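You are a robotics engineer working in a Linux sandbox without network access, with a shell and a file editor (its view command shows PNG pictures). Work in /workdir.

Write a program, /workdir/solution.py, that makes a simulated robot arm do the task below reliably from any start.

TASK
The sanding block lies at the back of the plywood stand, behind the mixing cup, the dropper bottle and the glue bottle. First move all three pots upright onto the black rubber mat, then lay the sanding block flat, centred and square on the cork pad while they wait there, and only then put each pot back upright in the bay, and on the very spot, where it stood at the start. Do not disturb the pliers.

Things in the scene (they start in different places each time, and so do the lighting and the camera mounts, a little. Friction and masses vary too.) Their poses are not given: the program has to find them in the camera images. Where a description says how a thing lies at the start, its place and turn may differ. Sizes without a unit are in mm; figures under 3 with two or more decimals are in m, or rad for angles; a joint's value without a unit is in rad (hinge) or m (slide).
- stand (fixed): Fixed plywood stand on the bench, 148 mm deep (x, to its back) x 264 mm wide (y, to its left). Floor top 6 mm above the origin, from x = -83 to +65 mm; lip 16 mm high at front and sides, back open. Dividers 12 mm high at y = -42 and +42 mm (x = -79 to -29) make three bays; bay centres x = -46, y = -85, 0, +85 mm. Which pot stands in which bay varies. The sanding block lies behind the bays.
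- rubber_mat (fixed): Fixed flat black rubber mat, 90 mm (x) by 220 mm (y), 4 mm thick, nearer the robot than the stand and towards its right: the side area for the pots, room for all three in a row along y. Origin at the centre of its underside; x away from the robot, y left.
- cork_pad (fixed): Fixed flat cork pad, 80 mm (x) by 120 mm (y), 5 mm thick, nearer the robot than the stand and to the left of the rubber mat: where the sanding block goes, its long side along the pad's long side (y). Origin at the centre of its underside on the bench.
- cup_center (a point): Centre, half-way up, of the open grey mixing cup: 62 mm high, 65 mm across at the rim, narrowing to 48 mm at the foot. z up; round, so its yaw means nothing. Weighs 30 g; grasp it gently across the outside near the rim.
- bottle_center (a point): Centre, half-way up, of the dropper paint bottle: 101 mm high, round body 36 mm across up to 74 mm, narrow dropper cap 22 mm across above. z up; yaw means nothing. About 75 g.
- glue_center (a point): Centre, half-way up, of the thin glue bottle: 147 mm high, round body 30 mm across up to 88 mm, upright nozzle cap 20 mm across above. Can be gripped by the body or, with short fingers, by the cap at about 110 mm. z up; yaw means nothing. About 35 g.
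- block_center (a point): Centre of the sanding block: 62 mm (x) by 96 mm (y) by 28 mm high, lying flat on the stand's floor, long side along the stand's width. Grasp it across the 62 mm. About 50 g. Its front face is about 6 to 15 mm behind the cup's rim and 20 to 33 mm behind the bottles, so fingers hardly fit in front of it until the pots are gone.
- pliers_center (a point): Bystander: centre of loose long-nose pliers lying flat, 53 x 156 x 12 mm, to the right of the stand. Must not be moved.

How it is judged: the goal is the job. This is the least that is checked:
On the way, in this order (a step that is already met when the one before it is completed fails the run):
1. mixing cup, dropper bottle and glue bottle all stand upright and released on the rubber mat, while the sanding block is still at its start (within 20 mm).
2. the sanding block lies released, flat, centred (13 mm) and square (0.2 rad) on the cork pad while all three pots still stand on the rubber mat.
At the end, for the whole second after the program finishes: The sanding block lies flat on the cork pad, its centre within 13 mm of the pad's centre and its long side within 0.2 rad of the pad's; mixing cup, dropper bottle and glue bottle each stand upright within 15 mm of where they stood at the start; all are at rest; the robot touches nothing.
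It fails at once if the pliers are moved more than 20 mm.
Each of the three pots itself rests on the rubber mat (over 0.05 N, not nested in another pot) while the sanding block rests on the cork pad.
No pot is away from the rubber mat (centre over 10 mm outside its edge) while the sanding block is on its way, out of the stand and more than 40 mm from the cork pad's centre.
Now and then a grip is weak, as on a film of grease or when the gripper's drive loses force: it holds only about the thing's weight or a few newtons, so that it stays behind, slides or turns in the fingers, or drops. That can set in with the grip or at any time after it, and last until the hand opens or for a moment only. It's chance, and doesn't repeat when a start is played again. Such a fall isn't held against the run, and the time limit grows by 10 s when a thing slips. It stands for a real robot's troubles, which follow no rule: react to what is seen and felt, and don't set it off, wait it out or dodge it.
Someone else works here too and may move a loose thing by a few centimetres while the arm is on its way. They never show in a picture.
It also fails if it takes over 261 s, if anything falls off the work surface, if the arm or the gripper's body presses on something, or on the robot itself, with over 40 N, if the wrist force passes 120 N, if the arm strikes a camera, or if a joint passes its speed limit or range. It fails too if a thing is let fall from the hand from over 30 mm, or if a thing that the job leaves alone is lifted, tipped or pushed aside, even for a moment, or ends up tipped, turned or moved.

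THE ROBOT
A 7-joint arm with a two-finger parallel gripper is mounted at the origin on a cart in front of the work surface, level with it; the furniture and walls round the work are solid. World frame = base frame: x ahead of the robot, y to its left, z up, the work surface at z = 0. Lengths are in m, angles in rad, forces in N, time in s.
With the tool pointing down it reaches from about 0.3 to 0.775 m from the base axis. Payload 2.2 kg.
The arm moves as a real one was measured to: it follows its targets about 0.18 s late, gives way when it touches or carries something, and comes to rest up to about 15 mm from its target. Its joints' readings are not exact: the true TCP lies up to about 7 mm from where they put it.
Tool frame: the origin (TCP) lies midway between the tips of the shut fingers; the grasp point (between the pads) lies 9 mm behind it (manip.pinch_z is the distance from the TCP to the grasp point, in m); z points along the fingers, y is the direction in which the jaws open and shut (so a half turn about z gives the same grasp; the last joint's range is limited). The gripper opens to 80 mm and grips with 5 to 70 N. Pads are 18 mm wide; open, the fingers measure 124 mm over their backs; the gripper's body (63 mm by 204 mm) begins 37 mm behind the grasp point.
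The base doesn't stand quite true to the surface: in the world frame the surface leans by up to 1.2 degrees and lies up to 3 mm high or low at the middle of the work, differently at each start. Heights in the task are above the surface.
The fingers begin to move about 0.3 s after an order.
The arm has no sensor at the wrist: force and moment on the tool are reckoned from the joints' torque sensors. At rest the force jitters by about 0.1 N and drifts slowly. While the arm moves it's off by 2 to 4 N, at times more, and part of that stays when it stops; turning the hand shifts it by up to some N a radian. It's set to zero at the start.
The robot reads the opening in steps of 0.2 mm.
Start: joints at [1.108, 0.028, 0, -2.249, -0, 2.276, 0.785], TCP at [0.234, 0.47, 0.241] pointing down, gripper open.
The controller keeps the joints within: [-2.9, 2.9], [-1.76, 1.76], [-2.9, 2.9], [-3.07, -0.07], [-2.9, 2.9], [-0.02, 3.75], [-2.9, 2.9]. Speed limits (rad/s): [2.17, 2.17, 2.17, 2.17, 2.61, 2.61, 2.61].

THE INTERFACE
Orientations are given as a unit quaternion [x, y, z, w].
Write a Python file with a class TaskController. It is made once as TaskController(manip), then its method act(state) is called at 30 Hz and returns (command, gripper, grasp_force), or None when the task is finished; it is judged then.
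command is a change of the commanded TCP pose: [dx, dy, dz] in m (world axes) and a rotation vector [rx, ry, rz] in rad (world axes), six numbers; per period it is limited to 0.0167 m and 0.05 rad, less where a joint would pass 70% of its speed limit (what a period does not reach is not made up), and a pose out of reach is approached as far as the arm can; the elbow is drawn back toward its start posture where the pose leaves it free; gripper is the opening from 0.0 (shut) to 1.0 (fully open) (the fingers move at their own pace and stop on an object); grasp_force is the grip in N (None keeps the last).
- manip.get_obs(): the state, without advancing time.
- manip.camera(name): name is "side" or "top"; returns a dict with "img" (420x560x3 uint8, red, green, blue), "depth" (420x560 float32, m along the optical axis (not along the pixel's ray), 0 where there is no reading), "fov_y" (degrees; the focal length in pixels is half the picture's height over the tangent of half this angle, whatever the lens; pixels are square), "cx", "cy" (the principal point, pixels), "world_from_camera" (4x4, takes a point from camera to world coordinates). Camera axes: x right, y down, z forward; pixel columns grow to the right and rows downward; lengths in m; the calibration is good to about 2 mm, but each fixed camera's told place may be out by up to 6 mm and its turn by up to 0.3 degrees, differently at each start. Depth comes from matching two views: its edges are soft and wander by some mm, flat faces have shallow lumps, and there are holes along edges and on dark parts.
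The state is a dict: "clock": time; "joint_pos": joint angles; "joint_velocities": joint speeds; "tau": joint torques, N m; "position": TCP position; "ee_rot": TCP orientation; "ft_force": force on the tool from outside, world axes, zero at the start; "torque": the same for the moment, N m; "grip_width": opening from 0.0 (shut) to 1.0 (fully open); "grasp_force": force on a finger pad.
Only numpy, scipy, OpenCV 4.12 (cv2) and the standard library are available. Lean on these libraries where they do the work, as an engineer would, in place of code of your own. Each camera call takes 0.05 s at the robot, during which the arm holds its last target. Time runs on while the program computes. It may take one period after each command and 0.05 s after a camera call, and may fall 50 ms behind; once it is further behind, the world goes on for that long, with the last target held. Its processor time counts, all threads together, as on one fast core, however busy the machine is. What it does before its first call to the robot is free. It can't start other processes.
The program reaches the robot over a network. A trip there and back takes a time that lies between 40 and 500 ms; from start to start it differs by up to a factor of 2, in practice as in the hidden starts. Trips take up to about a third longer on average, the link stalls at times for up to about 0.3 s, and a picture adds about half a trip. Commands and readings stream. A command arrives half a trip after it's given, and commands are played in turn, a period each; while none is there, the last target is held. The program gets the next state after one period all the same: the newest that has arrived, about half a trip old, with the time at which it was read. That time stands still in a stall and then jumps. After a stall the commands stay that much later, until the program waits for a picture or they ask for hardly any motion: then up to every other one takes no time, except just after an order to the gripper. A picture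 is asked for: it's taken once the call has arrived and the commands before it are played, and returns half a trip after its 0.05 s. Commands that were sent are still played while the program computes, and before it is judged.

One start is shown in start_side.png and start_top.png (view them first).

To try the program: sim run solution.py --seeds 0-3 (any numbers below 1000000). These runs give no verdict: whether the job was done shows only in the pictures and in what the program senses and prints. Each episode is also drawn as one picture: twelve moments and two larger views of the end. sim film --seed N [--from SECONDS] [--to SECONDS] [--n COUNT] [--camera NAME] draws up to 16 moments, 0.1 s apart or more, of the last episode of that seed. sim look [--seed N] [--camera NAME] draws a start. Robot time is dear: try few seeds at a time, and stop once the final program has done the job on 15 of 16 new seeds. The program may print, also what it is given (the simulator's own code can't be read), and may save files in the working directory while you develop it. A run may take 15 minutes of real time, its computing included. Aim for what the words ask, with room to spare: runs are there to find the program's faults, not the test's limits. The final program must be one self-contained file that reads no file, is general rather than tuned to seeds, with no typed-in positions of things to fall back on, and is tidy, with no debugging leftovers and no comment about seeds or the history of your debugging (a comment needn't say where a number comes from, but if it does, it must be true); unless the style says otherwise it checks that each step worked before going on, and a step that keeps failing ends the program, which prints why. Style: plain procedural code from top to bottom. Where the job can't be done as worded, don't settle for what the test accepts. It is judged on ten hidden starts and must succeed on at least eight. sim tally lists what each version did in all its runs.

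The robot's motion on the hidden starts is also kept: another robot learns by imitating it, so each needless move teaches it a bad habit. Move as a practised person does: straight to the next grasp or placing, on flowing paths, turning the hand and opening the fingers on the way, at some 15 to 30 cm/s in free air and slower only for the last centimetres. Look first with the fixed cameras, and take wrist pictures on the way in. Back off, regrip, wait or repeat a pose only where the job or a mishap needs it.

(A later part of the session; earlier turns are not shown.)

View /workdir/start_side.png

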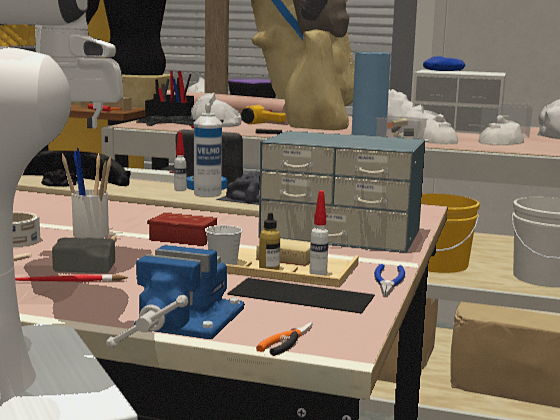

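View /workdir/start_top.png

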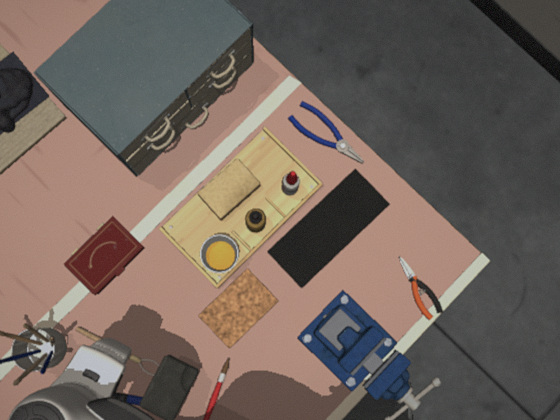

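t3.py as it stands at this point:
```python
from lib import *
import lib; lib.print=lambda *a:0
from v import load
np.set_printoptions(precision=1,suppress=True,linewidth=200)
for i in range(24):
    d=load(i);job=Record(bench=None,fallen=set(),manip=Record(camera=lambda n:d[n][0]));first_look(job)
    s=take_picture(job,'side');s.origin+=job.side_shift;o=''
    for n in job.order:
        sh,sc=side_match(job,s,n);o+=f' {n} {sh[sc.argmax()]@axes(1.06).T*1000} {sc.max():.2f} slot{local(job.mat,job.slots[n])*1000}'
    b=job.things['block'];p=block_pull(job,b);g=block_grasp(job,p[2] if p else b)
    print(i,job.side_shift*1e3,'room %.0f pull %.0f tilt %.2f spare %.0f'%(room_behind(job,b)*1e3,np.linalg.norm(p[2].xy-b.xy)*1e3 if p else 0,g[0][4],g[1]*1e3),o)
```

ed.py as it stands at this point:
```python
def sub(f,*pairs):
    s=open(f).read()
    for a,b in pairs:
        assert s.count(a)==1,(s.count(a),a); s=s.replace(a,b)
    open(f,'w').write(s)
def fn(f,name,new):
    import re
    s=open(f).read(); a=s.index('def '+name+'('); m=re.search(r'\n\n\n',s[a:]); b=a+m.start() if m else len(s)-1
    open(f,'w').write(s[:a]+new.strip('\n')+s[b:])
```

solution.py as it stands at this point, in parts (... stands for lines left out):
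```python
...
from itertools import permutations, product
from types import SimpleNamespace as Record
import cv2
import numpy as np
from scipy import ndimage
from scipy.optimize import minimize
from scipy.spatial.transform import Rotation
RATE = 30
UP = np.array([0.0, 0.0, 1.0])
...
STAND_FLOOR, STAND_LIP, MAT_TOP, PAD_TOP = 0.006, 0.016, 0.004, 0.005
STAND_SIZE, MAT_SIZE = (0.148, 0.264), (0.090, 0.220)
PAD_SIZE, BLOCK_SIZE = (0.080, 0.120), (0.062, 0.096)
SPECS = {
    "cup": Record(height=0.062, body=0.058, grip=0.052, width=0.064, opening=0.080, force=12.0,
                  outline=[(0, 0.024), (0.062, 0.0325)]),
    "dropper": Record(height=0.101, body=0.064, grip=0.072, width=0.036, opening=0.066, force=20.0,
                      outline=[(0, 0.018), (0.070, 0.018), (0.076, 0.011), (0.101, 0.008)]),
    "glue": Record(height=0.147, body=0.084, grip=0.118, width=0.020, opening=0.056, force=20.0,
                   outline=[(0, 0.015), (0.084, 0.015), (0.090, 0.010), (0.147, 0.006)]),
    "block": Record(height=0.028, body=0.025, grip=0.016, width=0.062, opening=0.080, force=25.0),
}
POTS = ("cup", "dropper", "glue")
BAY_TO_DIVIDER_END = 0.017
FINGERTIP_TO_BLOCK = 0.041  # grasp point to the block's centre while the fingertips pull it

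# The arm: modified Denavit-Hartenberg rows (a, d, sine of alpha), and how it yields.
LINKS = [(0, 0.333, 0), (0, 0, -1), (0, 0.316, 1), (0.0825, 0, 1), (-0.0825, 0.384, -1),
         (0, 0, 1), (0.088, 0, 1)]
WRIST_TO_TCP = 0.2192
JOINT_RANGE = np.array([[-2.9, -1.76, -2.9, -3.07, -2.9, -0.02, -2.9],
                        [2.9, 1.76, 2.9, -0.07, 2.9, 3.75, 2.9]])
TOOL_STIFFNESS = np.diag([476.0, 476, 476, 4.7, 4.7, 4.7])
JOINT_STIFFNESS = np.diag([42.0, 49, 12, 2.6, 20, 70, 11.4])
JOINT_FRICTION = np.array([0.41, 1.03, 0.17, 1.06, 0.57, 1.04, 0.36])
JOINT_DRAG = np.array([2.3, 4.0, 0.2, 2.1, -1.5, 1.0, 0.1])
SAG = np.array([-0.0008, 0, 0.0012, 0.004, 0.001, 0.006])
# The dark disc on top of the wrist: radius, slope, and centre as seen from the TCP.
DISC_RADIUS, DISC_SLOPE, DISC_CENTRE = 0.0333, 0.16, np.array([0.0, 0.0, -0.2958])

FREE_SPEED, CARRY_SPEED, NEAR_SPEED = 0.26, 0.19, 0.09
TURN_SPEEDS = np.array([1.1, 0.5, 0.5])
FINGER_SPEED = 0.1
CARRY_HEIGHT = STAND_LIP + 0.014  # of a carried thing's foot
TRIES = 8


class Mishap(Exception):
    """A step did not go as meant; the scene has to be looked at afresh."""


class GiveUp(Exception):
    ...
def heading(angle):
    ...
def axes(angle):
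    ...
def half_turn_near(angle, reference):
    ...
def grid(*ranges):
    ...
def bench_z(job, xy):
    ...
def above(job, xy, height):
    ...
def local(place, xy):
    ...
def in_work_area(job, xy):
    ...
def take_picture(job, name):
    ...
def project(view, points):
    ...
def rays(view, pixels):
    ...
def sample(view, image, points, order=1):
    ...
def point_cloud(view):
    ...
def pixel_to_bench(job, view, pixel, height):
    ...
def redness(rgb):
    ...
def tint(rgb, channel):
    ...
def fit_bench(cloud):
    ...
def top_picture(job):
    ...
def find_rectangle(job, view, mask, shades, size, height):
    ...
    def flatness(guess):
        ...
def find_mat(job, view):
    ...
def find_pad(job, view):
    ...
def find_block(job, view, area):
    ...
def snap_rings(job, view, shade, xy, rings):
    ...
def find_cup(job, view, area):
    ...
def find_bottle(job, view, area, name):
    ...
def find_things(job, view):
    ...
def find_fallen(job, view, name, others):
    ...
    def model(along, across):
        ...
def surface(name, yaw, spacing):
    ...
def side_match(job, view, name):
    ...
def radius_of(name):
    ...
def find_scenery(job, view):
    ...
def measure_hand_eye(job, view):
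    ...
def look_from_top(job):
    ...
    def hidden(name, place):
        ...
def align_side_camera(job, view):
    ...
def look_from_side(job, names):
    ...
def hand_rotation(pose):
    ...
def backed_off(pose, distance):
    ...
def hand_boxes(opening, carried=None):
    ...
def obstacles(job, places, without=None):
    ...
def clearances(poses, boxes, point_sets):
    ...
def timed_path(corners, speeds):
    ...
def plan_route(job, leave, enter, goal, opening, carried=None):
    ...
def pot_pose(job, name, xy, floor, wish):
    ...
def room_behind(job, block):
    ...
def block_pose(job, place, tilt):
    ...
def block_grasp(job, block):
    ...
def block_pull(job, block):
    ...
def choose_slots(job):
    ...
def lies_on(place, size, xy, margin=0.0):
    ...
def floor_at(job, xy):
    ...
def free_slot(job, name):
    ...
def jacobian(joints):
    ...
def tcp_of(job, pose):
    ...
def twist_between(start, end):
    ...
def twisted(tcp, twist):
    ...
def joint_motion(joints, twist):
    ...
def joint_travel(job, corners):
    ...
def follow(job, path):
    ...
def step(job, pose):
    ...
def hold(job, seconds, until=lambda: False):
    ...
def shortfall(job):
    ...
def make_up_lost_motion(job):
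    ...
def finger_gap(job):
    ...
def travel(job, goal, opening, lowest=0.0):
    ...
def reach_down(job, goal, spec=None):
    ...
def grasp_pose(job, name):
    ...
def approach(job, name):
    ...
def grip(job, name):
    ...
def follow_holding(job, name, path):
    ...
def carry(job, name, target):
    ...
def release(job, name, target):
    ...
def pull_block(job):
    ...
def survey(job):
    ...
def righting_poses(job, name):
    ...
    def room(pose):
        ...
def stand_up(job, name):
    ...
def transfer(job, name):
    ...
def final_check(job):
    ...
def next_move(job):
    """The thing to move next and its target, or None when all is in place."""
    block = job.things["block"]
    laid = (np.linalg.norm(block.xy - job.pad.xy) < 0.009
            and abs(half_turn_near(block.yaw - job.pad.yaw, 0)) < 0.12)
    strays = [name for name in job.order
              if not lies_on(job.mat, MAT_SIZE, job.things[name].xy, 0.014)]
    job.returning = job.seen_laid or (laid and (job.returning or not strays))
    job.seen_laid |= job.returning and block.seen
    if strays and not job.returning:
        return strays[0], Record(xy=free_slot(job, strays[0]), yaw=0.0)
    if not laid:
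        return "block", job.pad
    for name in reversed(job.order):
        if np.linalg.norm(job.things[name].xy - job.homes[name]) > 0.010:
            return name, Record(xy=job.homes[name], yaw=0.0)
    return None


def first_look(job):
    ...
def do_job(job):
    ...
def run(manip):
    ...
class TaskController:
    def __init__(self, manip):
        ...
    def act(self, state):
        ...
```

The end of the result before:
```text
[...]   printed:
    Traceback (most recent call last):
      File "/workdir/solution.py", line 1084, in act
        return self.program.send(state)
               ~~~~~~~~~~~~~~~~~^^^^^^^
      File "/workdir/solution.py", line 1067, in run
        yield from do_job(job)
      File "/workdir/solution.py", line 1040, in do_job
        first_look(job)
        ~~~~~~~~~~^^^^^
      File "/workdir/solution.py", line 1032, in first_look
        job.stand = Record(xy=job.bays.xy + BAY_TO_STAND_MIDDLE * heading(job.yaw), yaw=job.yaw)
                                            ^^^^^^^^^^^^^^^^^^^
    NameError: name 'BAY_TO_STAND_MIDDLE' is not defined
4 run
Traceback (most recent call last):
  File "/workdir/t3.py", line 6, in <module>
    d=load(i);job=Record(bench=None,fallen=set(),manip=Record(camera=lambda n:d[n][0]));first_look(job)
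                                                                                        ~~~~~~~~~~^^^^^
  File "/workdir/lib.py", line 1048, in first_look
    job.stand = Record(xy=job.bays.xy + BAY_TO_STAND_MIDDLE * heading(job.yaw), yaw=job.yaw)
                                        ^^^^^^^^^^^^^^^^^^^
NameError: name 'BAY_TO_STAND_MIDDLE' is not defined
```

```bash
cd /workdir; set -e; sed -i 's/^BAY_TO_DIVIDER_END = 0.017/BAY_TO_DIVIDER_END, BAY_TO_STAND_MIDDLE = 0.017, 0.037/' p1.py
cat p1.py p2.py > lib.py; cat p1.py p2.py | grep -v '#DBG' > solution.py
cat > names.py <<'E'
import dis,builtins,types,solution
def walk(c):
    for i in dis.get_instructions(c):
        if i.opname=='LOAD_GLOBAL': assert hasattr(solution,i.argval) or hasattr(builtins,i.argval),i.argval
    for k in c.co_consts:
        if isinstance(k,types.CodeType): walk(k)
walk(compile(open('solution.py').read(),'s','exec'))
E
python3 names.py; python3 t3.py >/dev/null; sim run solution.py --seeds 200-207 | tee fin1.txt | sed 's/(forces.*limit)//' | grep -v printed:
```

```text
seed 200: ran (53.05 s, 1.23 s of it while the program computed)
  peaks : {'wrist_N': 7.61, 'joint_speed': 0.47}
    Done: the pots are back, and the block lies 7 mm and 0.01 rad off the pad's centre.
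seed 201: ran (49.93 s, 1.02 s of it while the program computed)
  peaks : {'wrist_N': 8.85, 'joint_speed': 0.47}
    Done: the pots are back, and the block lies 3 mm and 0.01 rad off the pad's centre.
seed 202: ran (56.05 s, 1.05 s of it while the program computed)
  peaks : {'wrist_N': 9.98, 'joint_speed': 0.48}
    Done: the pots are back, and the block lies 5 mm and 0.01 rad off the pad's centre.
seed 203: ran (60.96 s, 1.42 s of it while the program computed)
  peaks : {'wrist_N': 8.68, 'joint_speed': 0.45}
    Done: the pots are back, and the block lies 5 mm and 0.04 rad off the pad's centre.
seed 204: ran (62.1 s, 1.26 s of it while the program computed)
  peaks : {'wrist_N': 8.5, 'joint_speed': 0.46}
    Done: the pots are back, and the block lies 5 mm and 0.01 rad off the pad's centre.
seed 205: ran (58.12 s, 1.14 s of it while the program computed)
  peaks : {'wrist_N': 8.07, 'joint_speed': 0.46}
    Done: the pots are back, and the block lies 5 mm and 0.01 rad off the pad's centre.
seed 206: ran (52.24 s, 0.97 s of it while the program computed)
  peaks : {'wrist_N': 8.65, 'joint_speed': 0.46}
    Done: the pots are back, and the block lies 5 mm and 0.01 rad off the pad's centre.
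seed 207: ran (49.83 s, 1.05 s of it while the program computed)
  peaks : {'wrist_N': 8.21, 'joint_speed': 0.47}
    Done: the pots are back, and the block lies 6 mm and 0.01 rad off the pad's centre.
seed 200 drawn, picture: /workdir/pics/film_67_200.png
seed 201 drawn, picture: /workdir/pics/film_67_201.png
seed 202 drawn, picture: /workdir/pics/film_67_202.png
seed 203 drawn, picture: /workdir/pics/film_67_203.png
seed 204 drawn, picture: /workdir/pics/film_67_204.png
seed 205 drawn, picture: /workdir/pics/film_67_205.png
seed 206 drawn, picture: /workdir/pics/film_67_206.png
seed 207 drawn, picture: /workdir/pics/film_67_207.png
8 run
```

```bash
cd /workdir; grep 'top block.*False' all.txt | tail -14; python3 - <<'E'
from lib import *
import pickle
np.set_printoptions(precision=1,suppress=True,linewidth=200)
for s in(100,102,104,107):
    log,pics=pickle.load(open(f'data/run{s}.pkl','rb'));j=Record(**pics[2][4]);print(s)
    L=lambda p:np.r_[local(j.pad,p[:2]),p[2]-bench_z(j,p[:2])]*1e3
    for st,tg,w,q,sl,op,he in log[::5]:
        p=L(st['position']-he)
        if np.linalg.norm(p)<28: print(L(w[0]-he),p,round(st['grip_width']*80))
E
```

```text
      top block [ 0.1 -2.7] False -0.01
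      top block [-4.6  0.7] False -0.01
      top block [0.2 1. ] False -0.04
      top block [-0.8 -8.9] False -0.0
      top block [ 1.9 -2.6] False 0.02
      top block [ 0.4 -0.1] False -0.02
      top block [-5.6  0.5] False -0.01
      top block [-4.5 -0.3] False -0.03
      top block [-3.  -2.8] False 0.01
      top block [-1.5 -3.4] False -0.0
      top block [-5.4 -4.8] False 0.01
      top block [-1.4 -1.9] False 0.02
      top block [-3.4 -1.7] False -0.02
      top block [-3.7  0.3] False 0.01
100
[ 1.5  0.  10.3] [ 1.6 -0.3 25.5] 62
[ 1.5  0.  10.3] [-0.5 -0.2 15. ] 62
[ 1.5  0.  10.3] [ 0.4 -0.3 12.9] 62
[ 1.5  0.  10.3] [ 0.5 -0.3 12.8] 62
[ 1.4 -0.  11.3] [ 0.3 -0.3 12.2] 68
[-0.8 -0.1 27. ] [ 0.2 -0.3 11.5] 69
[-4.5 -9.6 53. ] [ 0.2 -0.3 11.4] 69
[ -6.7 -44.4  68.7] [ 0.3 -0.3 11.4] 69
[ -8.5 -85.8  81.5] [ 0.6 -0.3 16.5] 69
102
[ 0.   0.  10.2] [ 0.6 -0.4 19. ] 62
[ 0.   0.  10.2] [-1.2 -0.  11.4] 62
[ 0.   0.  10.2] [-0.5 -0.1 11.6] 62
[ 0.   0.  10.3] [-0.6 -0.1 11.6] 66
[ 0.   0.  17.9] [-0.7 -0.1 11.4] 69
[-0.2 -2.2 44.9] [-0.7 -0.1 11.4] 69
[ -1.7 -21.6  75.4] [-0.7 -0.1 11.4] 69
[ -4.3 -52.8 105.2] [-0.7 -0.1 11.4] 69
[ -6.8 -84.4 135. ] [ 0.3 -0.3 16.4] 69
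104
[ 0.  -0.  10.2] [ 2.7 -0.1 22.5] 62
[ 0.  -0.  10.2] [-0.2  0.4 11.3] 62
[ 0.  -0.  10.2] [0.2 0.3 9.6] 62
[ 0.  -0.  10.2] [0.2 0.3 9.6] 62
[ 0.  -0.  11.2] [-0.1  0.3  9.1] 68
[-0.  -0.1 27. ] [-0.3  0.4  8.9] 69
[ -1.1 -11.   52.6] [-0.3  0.4  8.8] 69
[ -4.9 -47.   67.6] [-0.2  0.3  9.1] 69
[ -9.2 -88.4  80.1] [ 1.5  0.6 19.3] 69
107
[ 0.2 -0.4 10.8] [-0.2 -0.7 11.6] 69
[ 0.2 -0.4 22.3] [-0.2 -0.7 11.6] 69
[-0.1 -4.9 51. ] [-0.2 -0.7 11.6] 69
[ -1.8 -30.   79.2] [-0.2 -0.7 11.6] 69
[ -4.  -63.6 106.1] [-0.2 -0.7 11.7] 69
[ -6.2 -97.4 133. ] [ 0.9 -1.  20. ] 69
```

```bash
cd /workdir; python3 - <<'E'
from lib import *
import pickle
ims=[]
for s in(100,101,102,103,104,105,106,107):
    log,pics=pickle.load(open(f'data/run{s}.pkl','rb'))
    for n,c,st,k,j in pics[::-1]:
        if n!='top': continue
        job=Record(**j,manip=Record(camera=lambda n:c));v=top_picture(job);b=find_things(job,v).get('block')
        if b: break
    im=cv2.resize(c['img'][...,::-1],None,fx=5,fy=5,interpolation=2)
    for p,sz,h,co in((b,BLOCK_SIZE,.034,(0,255,0)),(job.pad,PAD_SIZE,.005,(255,0,0)),(job.pad,BLOCK_SIZE,.033,(0,0,255))):
        P=project(v,above(job,p.xy+(grid([-.5,0,.5],[-.5,0,.5])*sz)@axes(p.yaw),h))[0]*5+2
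        for q in P: cv2.circle(im,tuple(np.int32(q+.5)),3,co,-1)
    ims.append(cv2.getRectSubPix(im,(460,460),tuple(P[4])))
cv2.imwrite('pics/sv.png',np.vstack([np.hstack(ims[:4]),np.hstack(ims[4:])]))
E
```

View /workdir/pics/sv.png

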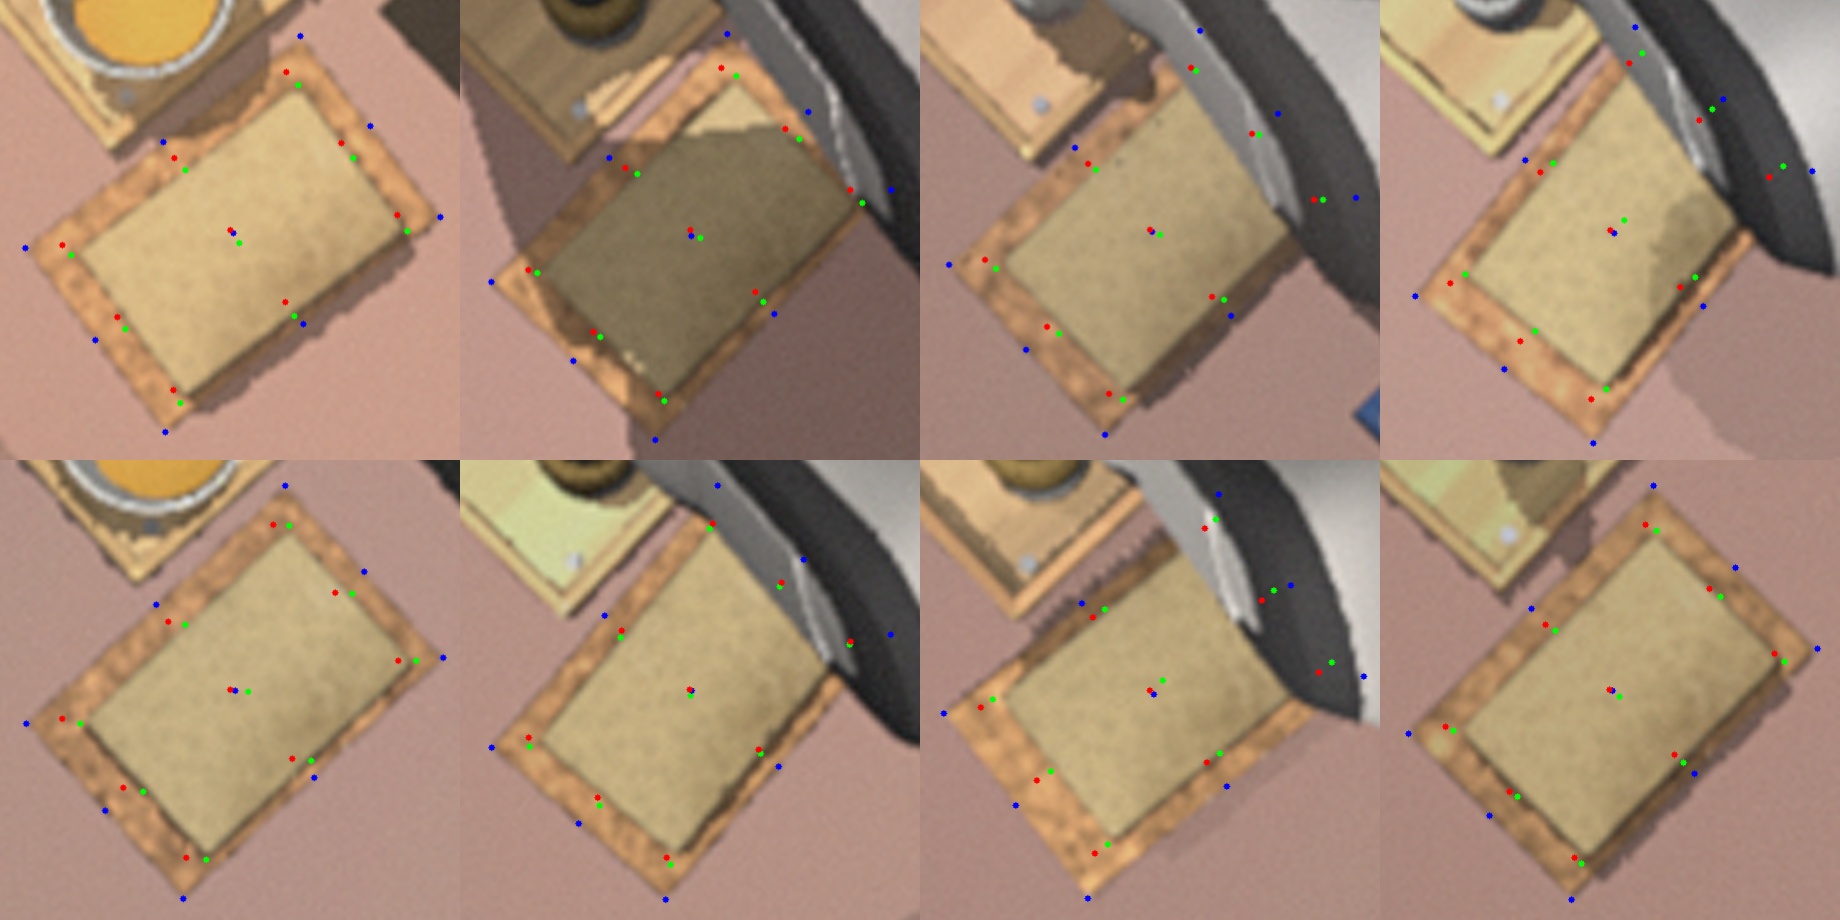

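```bash
cd /workdir; set -e; python3 - <<'E'
from ed import *
sub('p1.py',("FINGER_SPEED = 0.1\n","FINGER_SPEED = 0.1\nBLOCK_AIM = np.array([0.003, 0.001])  # in the pad's frame; the block lands about this much short\n"))
sub('p2.py',('''        return "block", job.pad
''','''        aim = job.pad.xy + BLOCK_AIM @ axes(job.pad.yaw)
        if np.linalg.norm(block.xy - job.pad.xy) < 0.014:
            aim -= 0.4 * (block.xy - job.pad.xy)
        return "block", Record(xy=aim, yaw=job.pad.yaw)
'''))
E
cat p1.py p2.py > lib.py; cat p1.py p2.py | grep -v '#DBG' > solution.py; python3 names.py; python3 t3.py >/dev/null
sim run solution.py --seeds 300 > fin.txt; grep -q Done fin.txt; sim run solution.py --seeds 301-307 >> fin.txt; sed 's/(forces.*limit)//' fin.txt| grep -v -e printed: -e drawn
```

```text
seed 300: ran (57.94 s, 1.24 s of it while the program computed)
  peaks : {'wrist_N': 8.63, 'joint_speed': 0.46}
    Looking again: the block may have slipped.
    Done: the pots are back, and the block lies 2 mm and 0.00 rad off the pad's centre.
1 run
seed 301: ran (50.28 s, 1.37 s of it while the program computed)
  peaks : {'wrist_N': 7.43, 'joint_speed': 0.47}
    Done: the pots are back, and the block lies 3 mm and 0.01 rad off the pad's centre.
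seed 302: ran (54.96 s, 1.07 s of it while the program computed)
  peaks : {'wrist_N': 11.92, 'joint_speed': 0.47}
    Done: the pots are back, and the block lies 1 mm and 0.00 rad off the pad's centre.
seed 303: ran (56.01 s, 1.23 s of it while the program computed)
  peaks : {'wrist_N': 8.74, 'joint_speed': 0.46}
    Done: the pots are back, and the block lies 1 mm and 0.00 rad off the pad's centre.
seed 304: ran (55.79 s, 1.06 s of it while the program computed)
  peaks : {'wrist_N': 9.26, 'joint_speed': 0.48}
    Done: the pots are back, and the block lies 5 mm and 0.01 rad off the pad's centre.
seed 305: ran (54.66 s, 1.19 s of it while the program computed)
  peaks : {'wrist_N': 8.24, 'joint_speed': 0.47}
    Done: the pots are back, and the block lies 2 mm and 0.01 rad off the pad's centre.
seed 306: ran (62.93 s, 1.44 s of it while the program computed)
  peaks : {'wrist_N': 10.12, 'joint_speed': 0.46}
    Done: the pots are back, and the block lies 1 mm and 0.04 rad off the pad's centre.
seed 307: ran (56.4 s, 1.14 s of it while the program computed)
  peaks : {'wrist_N': 9.67, 'joint_speed': 0.47}
    Done: the pots are back, and the block lies 3 mm and 0.01 rad off the pad's centre.
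7 run
```

```bash
cd /workdir; sim run solution.py --seeds 308-315 | tee -a fin.txt | sed 's/(forces.*limit)//' | grep -v -e printed: -e drawn; python3 - <<'E'
import re,cv2,numpy as np
ims=[]
for s,p in re.findall(r'seed (\d+) drawn, picture: (\S+)',open('fin.txt').read()):
    im=cv2.imread(p);z=lambda x:cv2.resize(x,(330,240),interpolation=2)
    t=np.hstack([z(im[75:165,95:220]),z(im[825:1005,790:1040]),z(im[790:1070,110:495])]);cv2.putText(t,s,(3,20),0,.7,(0,255,0),2);ims.append(t)
cv2.imwrite('pics/sv.png',np.vstack([np.hstack(ims[i:i+2]) for i in range(0,16,2)]))
E
sim tally | tail -8
```

View /workdir/pics/sv.png

```text
seed 308: ran (53.12 s, 1.21 s of it while the program computed)
  peaks : {'wrist_N': 11.12, 'joint_speed': 0.46}
    Done: the pots are back, and the block lies 4 mm and 0.01 rad off the pad's centre.
seed 309: ran (56.92 s, 1.23 s of it while the program computed)
  peaks : {'wrist_N': 15.47, 'joint_speed': 0.47}
    Done: the pots are back, and the block lies 2 mm and 0.01 rad off the pad's centre.
seed 310: ran (51.06 s, 1.23 s of it while the program computed)
  peaks : {'wrist_N': 9.55, 'joint_speed': 0.48}
    Done: the pots are back, and the block lies 1 mm and 0.01 rad off the pad's centre.
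seed 311: ran (51.29 s, 1.04 s of it while the program computed)
  peaks : {'wrist_N': 11.12, 'joint_speed': 0.49}
    Done: the pots are back, and the block lies 2 mm and 0.01 rad off the pad's centre.
seed 312: ran (59.43 s, 1.41 s of it while the program computed)
  peaks : {'wrist_N': 7.4, 'joint_speed': 0.45}
    Done: the pots are back, and the block lies 1 mm and 0.03 rad off the pad's centre.
seed 313: ran (51.88 s, 1.19 s of it while the program computed)
  peaks : {'wrist_N': 9.99, 'joint_speed': 0.47}
    Done: the pots are back, and the block lies 2 mm and 0.00 rad off the pad's centre.
seed 314: ran (52.29 s, 0.98 s of it while the program computed)
  peaks : {'wrist_N': 8.29, 'joint_speed': 0.47}
    Done: the pots are back, and the block lies 2 mm and 0.02 rad off the pad's centre.
seed 315: ran (50.38 s, 1.02 s of it while the program computed)
  peaks : {'wrist_N': 9.4, 'joint_speed': 0.49}
    Done: the pots are back, and the block lies 1 mm and 0.01 rad off the pad's centre.
8 run
version 11, dev.py: 2 runs, on seeds 100,104; peak wrist force 8 N, highest fall 6 mm, largest shift of a thing to be left alone 242 mm
version 12, dev.py: 1 runs, on seeds 107; peak wrist force 8 N, highest fall 2 mm, largest shift of a thing to be left alone 2 mm
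version 13, dev.py: 2 runs, on seeds 100,104; peak wrist force 10 N, highest fall 10 mm, largest shift of a thing to be left alone 5 mm
version 14, dev.py: 1 runs, on seeds 106; peak wrist force 13 N, highest fall 14 mm, largest shift of a thing to be left alone 2 mm
version 15, dev.py: 1 runs, on seeds 102; peak wrist force 9 N, highest fall 8 mm, largest shift of a thing to be left alone 3 mm
version 16, solution.py: 4 runs, on seeds 200-203; peak wrist force 0 N, highest fall 0 mm, largest shift of a thing to be left alone 0 mm
version 17, solution.py: 8 runs, on seeds 200-207; peak wrist force 10 N, highest fall 0 mm, largest shift of a thing to be left alone 6 mm
version 18, solution.py as it stands: 16 runs, on seeds 300-315; peak wrist force 16 N, highest fall 0 mm, largest shift of a thing to be left alone 5 mm
```

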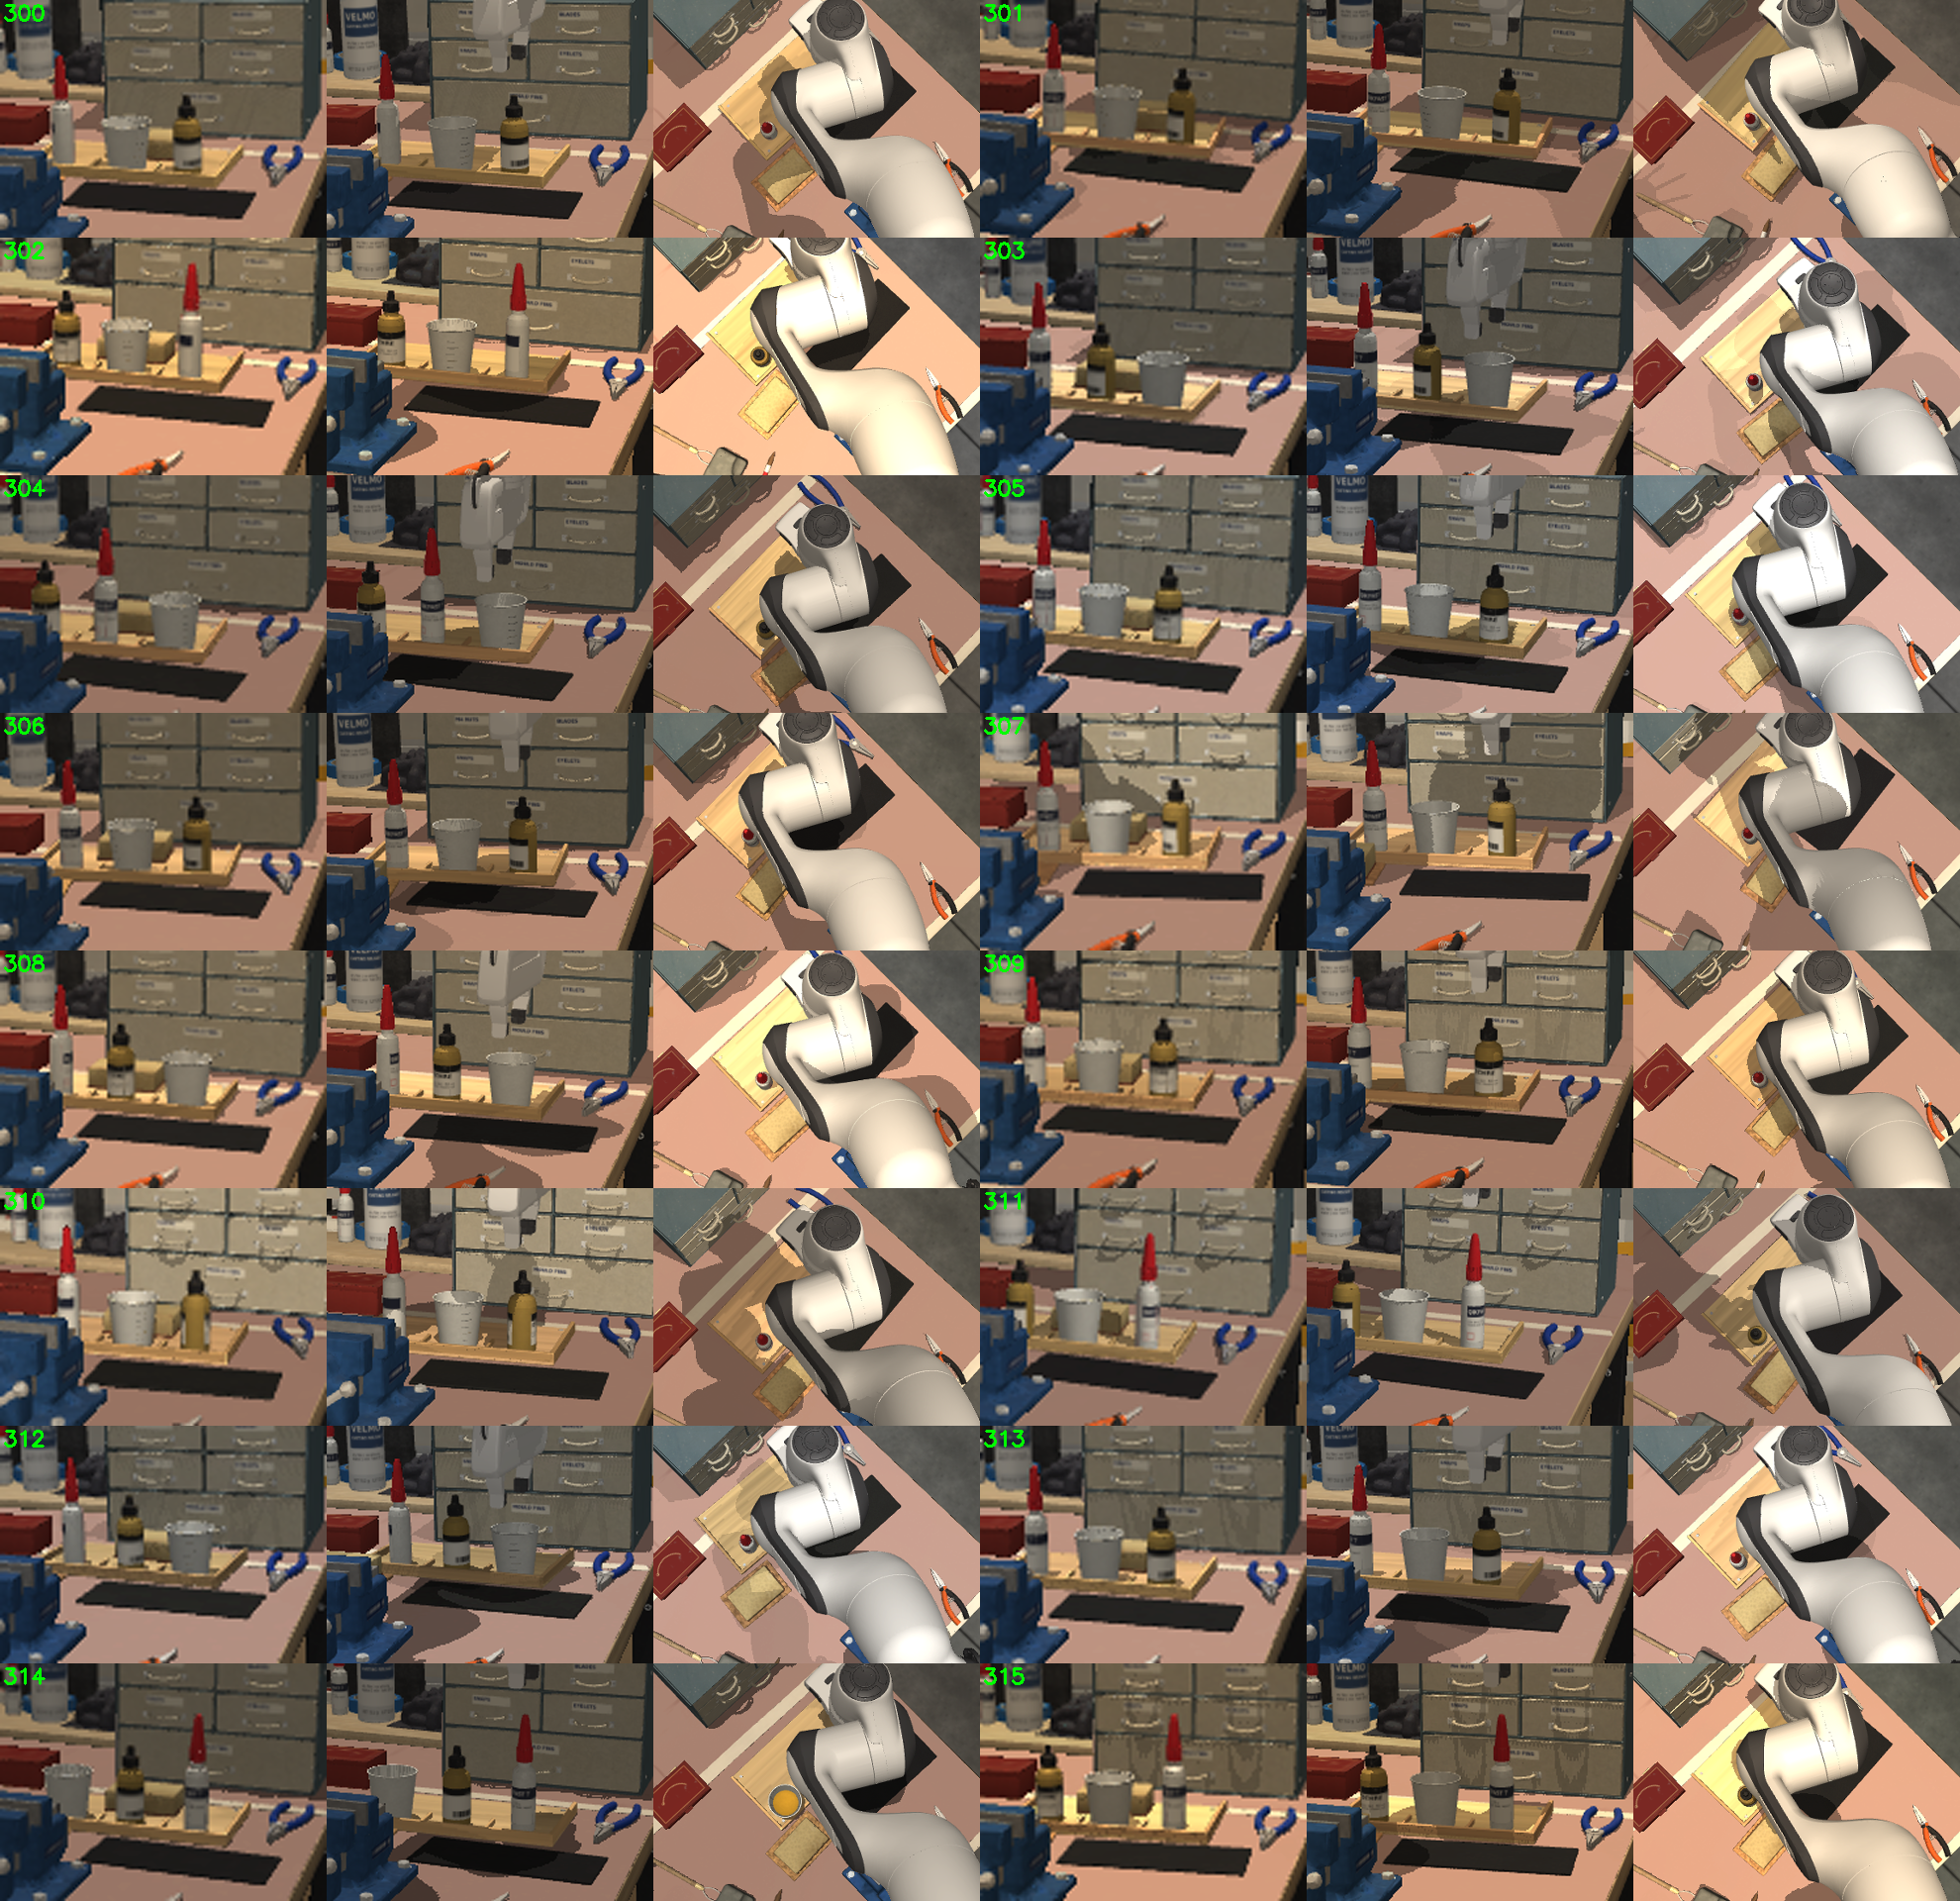

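```bash
cd /workdir; sim tally; grep -n -i -E 'seed|DBG|open\(|pickle' solution.py; mkdir -p dev; for f in *.py *.sh *.txt *.tpl; do [ $f != solution.py ] && mv $f dev/; done; rm -rf __pycache__; ls
```

```text
versions 1-6: 32 runs
version 7, dev.py: 4 runs, on seeds 20-23; peak wrist force 24 N, highest fall 4 mm, largest shift of a thing to be left alone 135 mm
version 8, dev.py: 2 runs, on seeds 21,23; peak wrist force 40 N, highest fall 2 mm, largest shift of a thing to be left alone 131 mm
version 9, dev.py: 2 runs, on seeds 21,23; peak wrist force 18 N, highest fall 2 mm, largest shift of a thing to be left alone 4 mm
version 10, dev.py: 8 runs, on seeds 100-107; peak wrist force 17 N, highest fall 0 mm, largest shift of a thing to be left alone 4 mm
version 11, dev.py: 2 runs, on seeds 100,104; peak wrist force 8 N, highest fall 6 mm, largest shift of a thing to be left alone 242 mm
version 12, dev.py: 1 runs, on seeds 107; peak wrist force 8 N, highest fall 2 mm, largest shift of a thing to be left alone 2 mm
version 13, dev.py: 2 runs, on seeds 100,104; peak wrist force 10 N, highest fall 10 mm, largest shift of a thing to be left alone 5 mm
version 14, dev.py: 1 runs, on seeds 106; peak wrist force 13 N, highest fall 14 mm, largest shift of a thing to be left alone 2 mm
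version 15, dev.py: 1 runs, on seeds 102; peak wrist force 9 N, highest fall 8 mm, largest shift of a thing to be left alone 3 mm
version 16, solution.py: 4 runs, on seeds 200-203; peak wrist force 0 N, highest fall 0 mm, largest shift of a thing to be left alone 0 mm
version 17, solution.py: 8 runs, on seeds 200-207; peak wrist force 10 N, highest fall 0 mm, largest shift of a thing to be left alone 6 mm
version 18, solution.py as it stands: 16 runs, on seeds 300-315; peak wrist force 16 N, highest fall 0 mm, largest shift of a thing to be left alone 5 mm
data
dev
pics
solution.py
start_side.png
start_top.png
```

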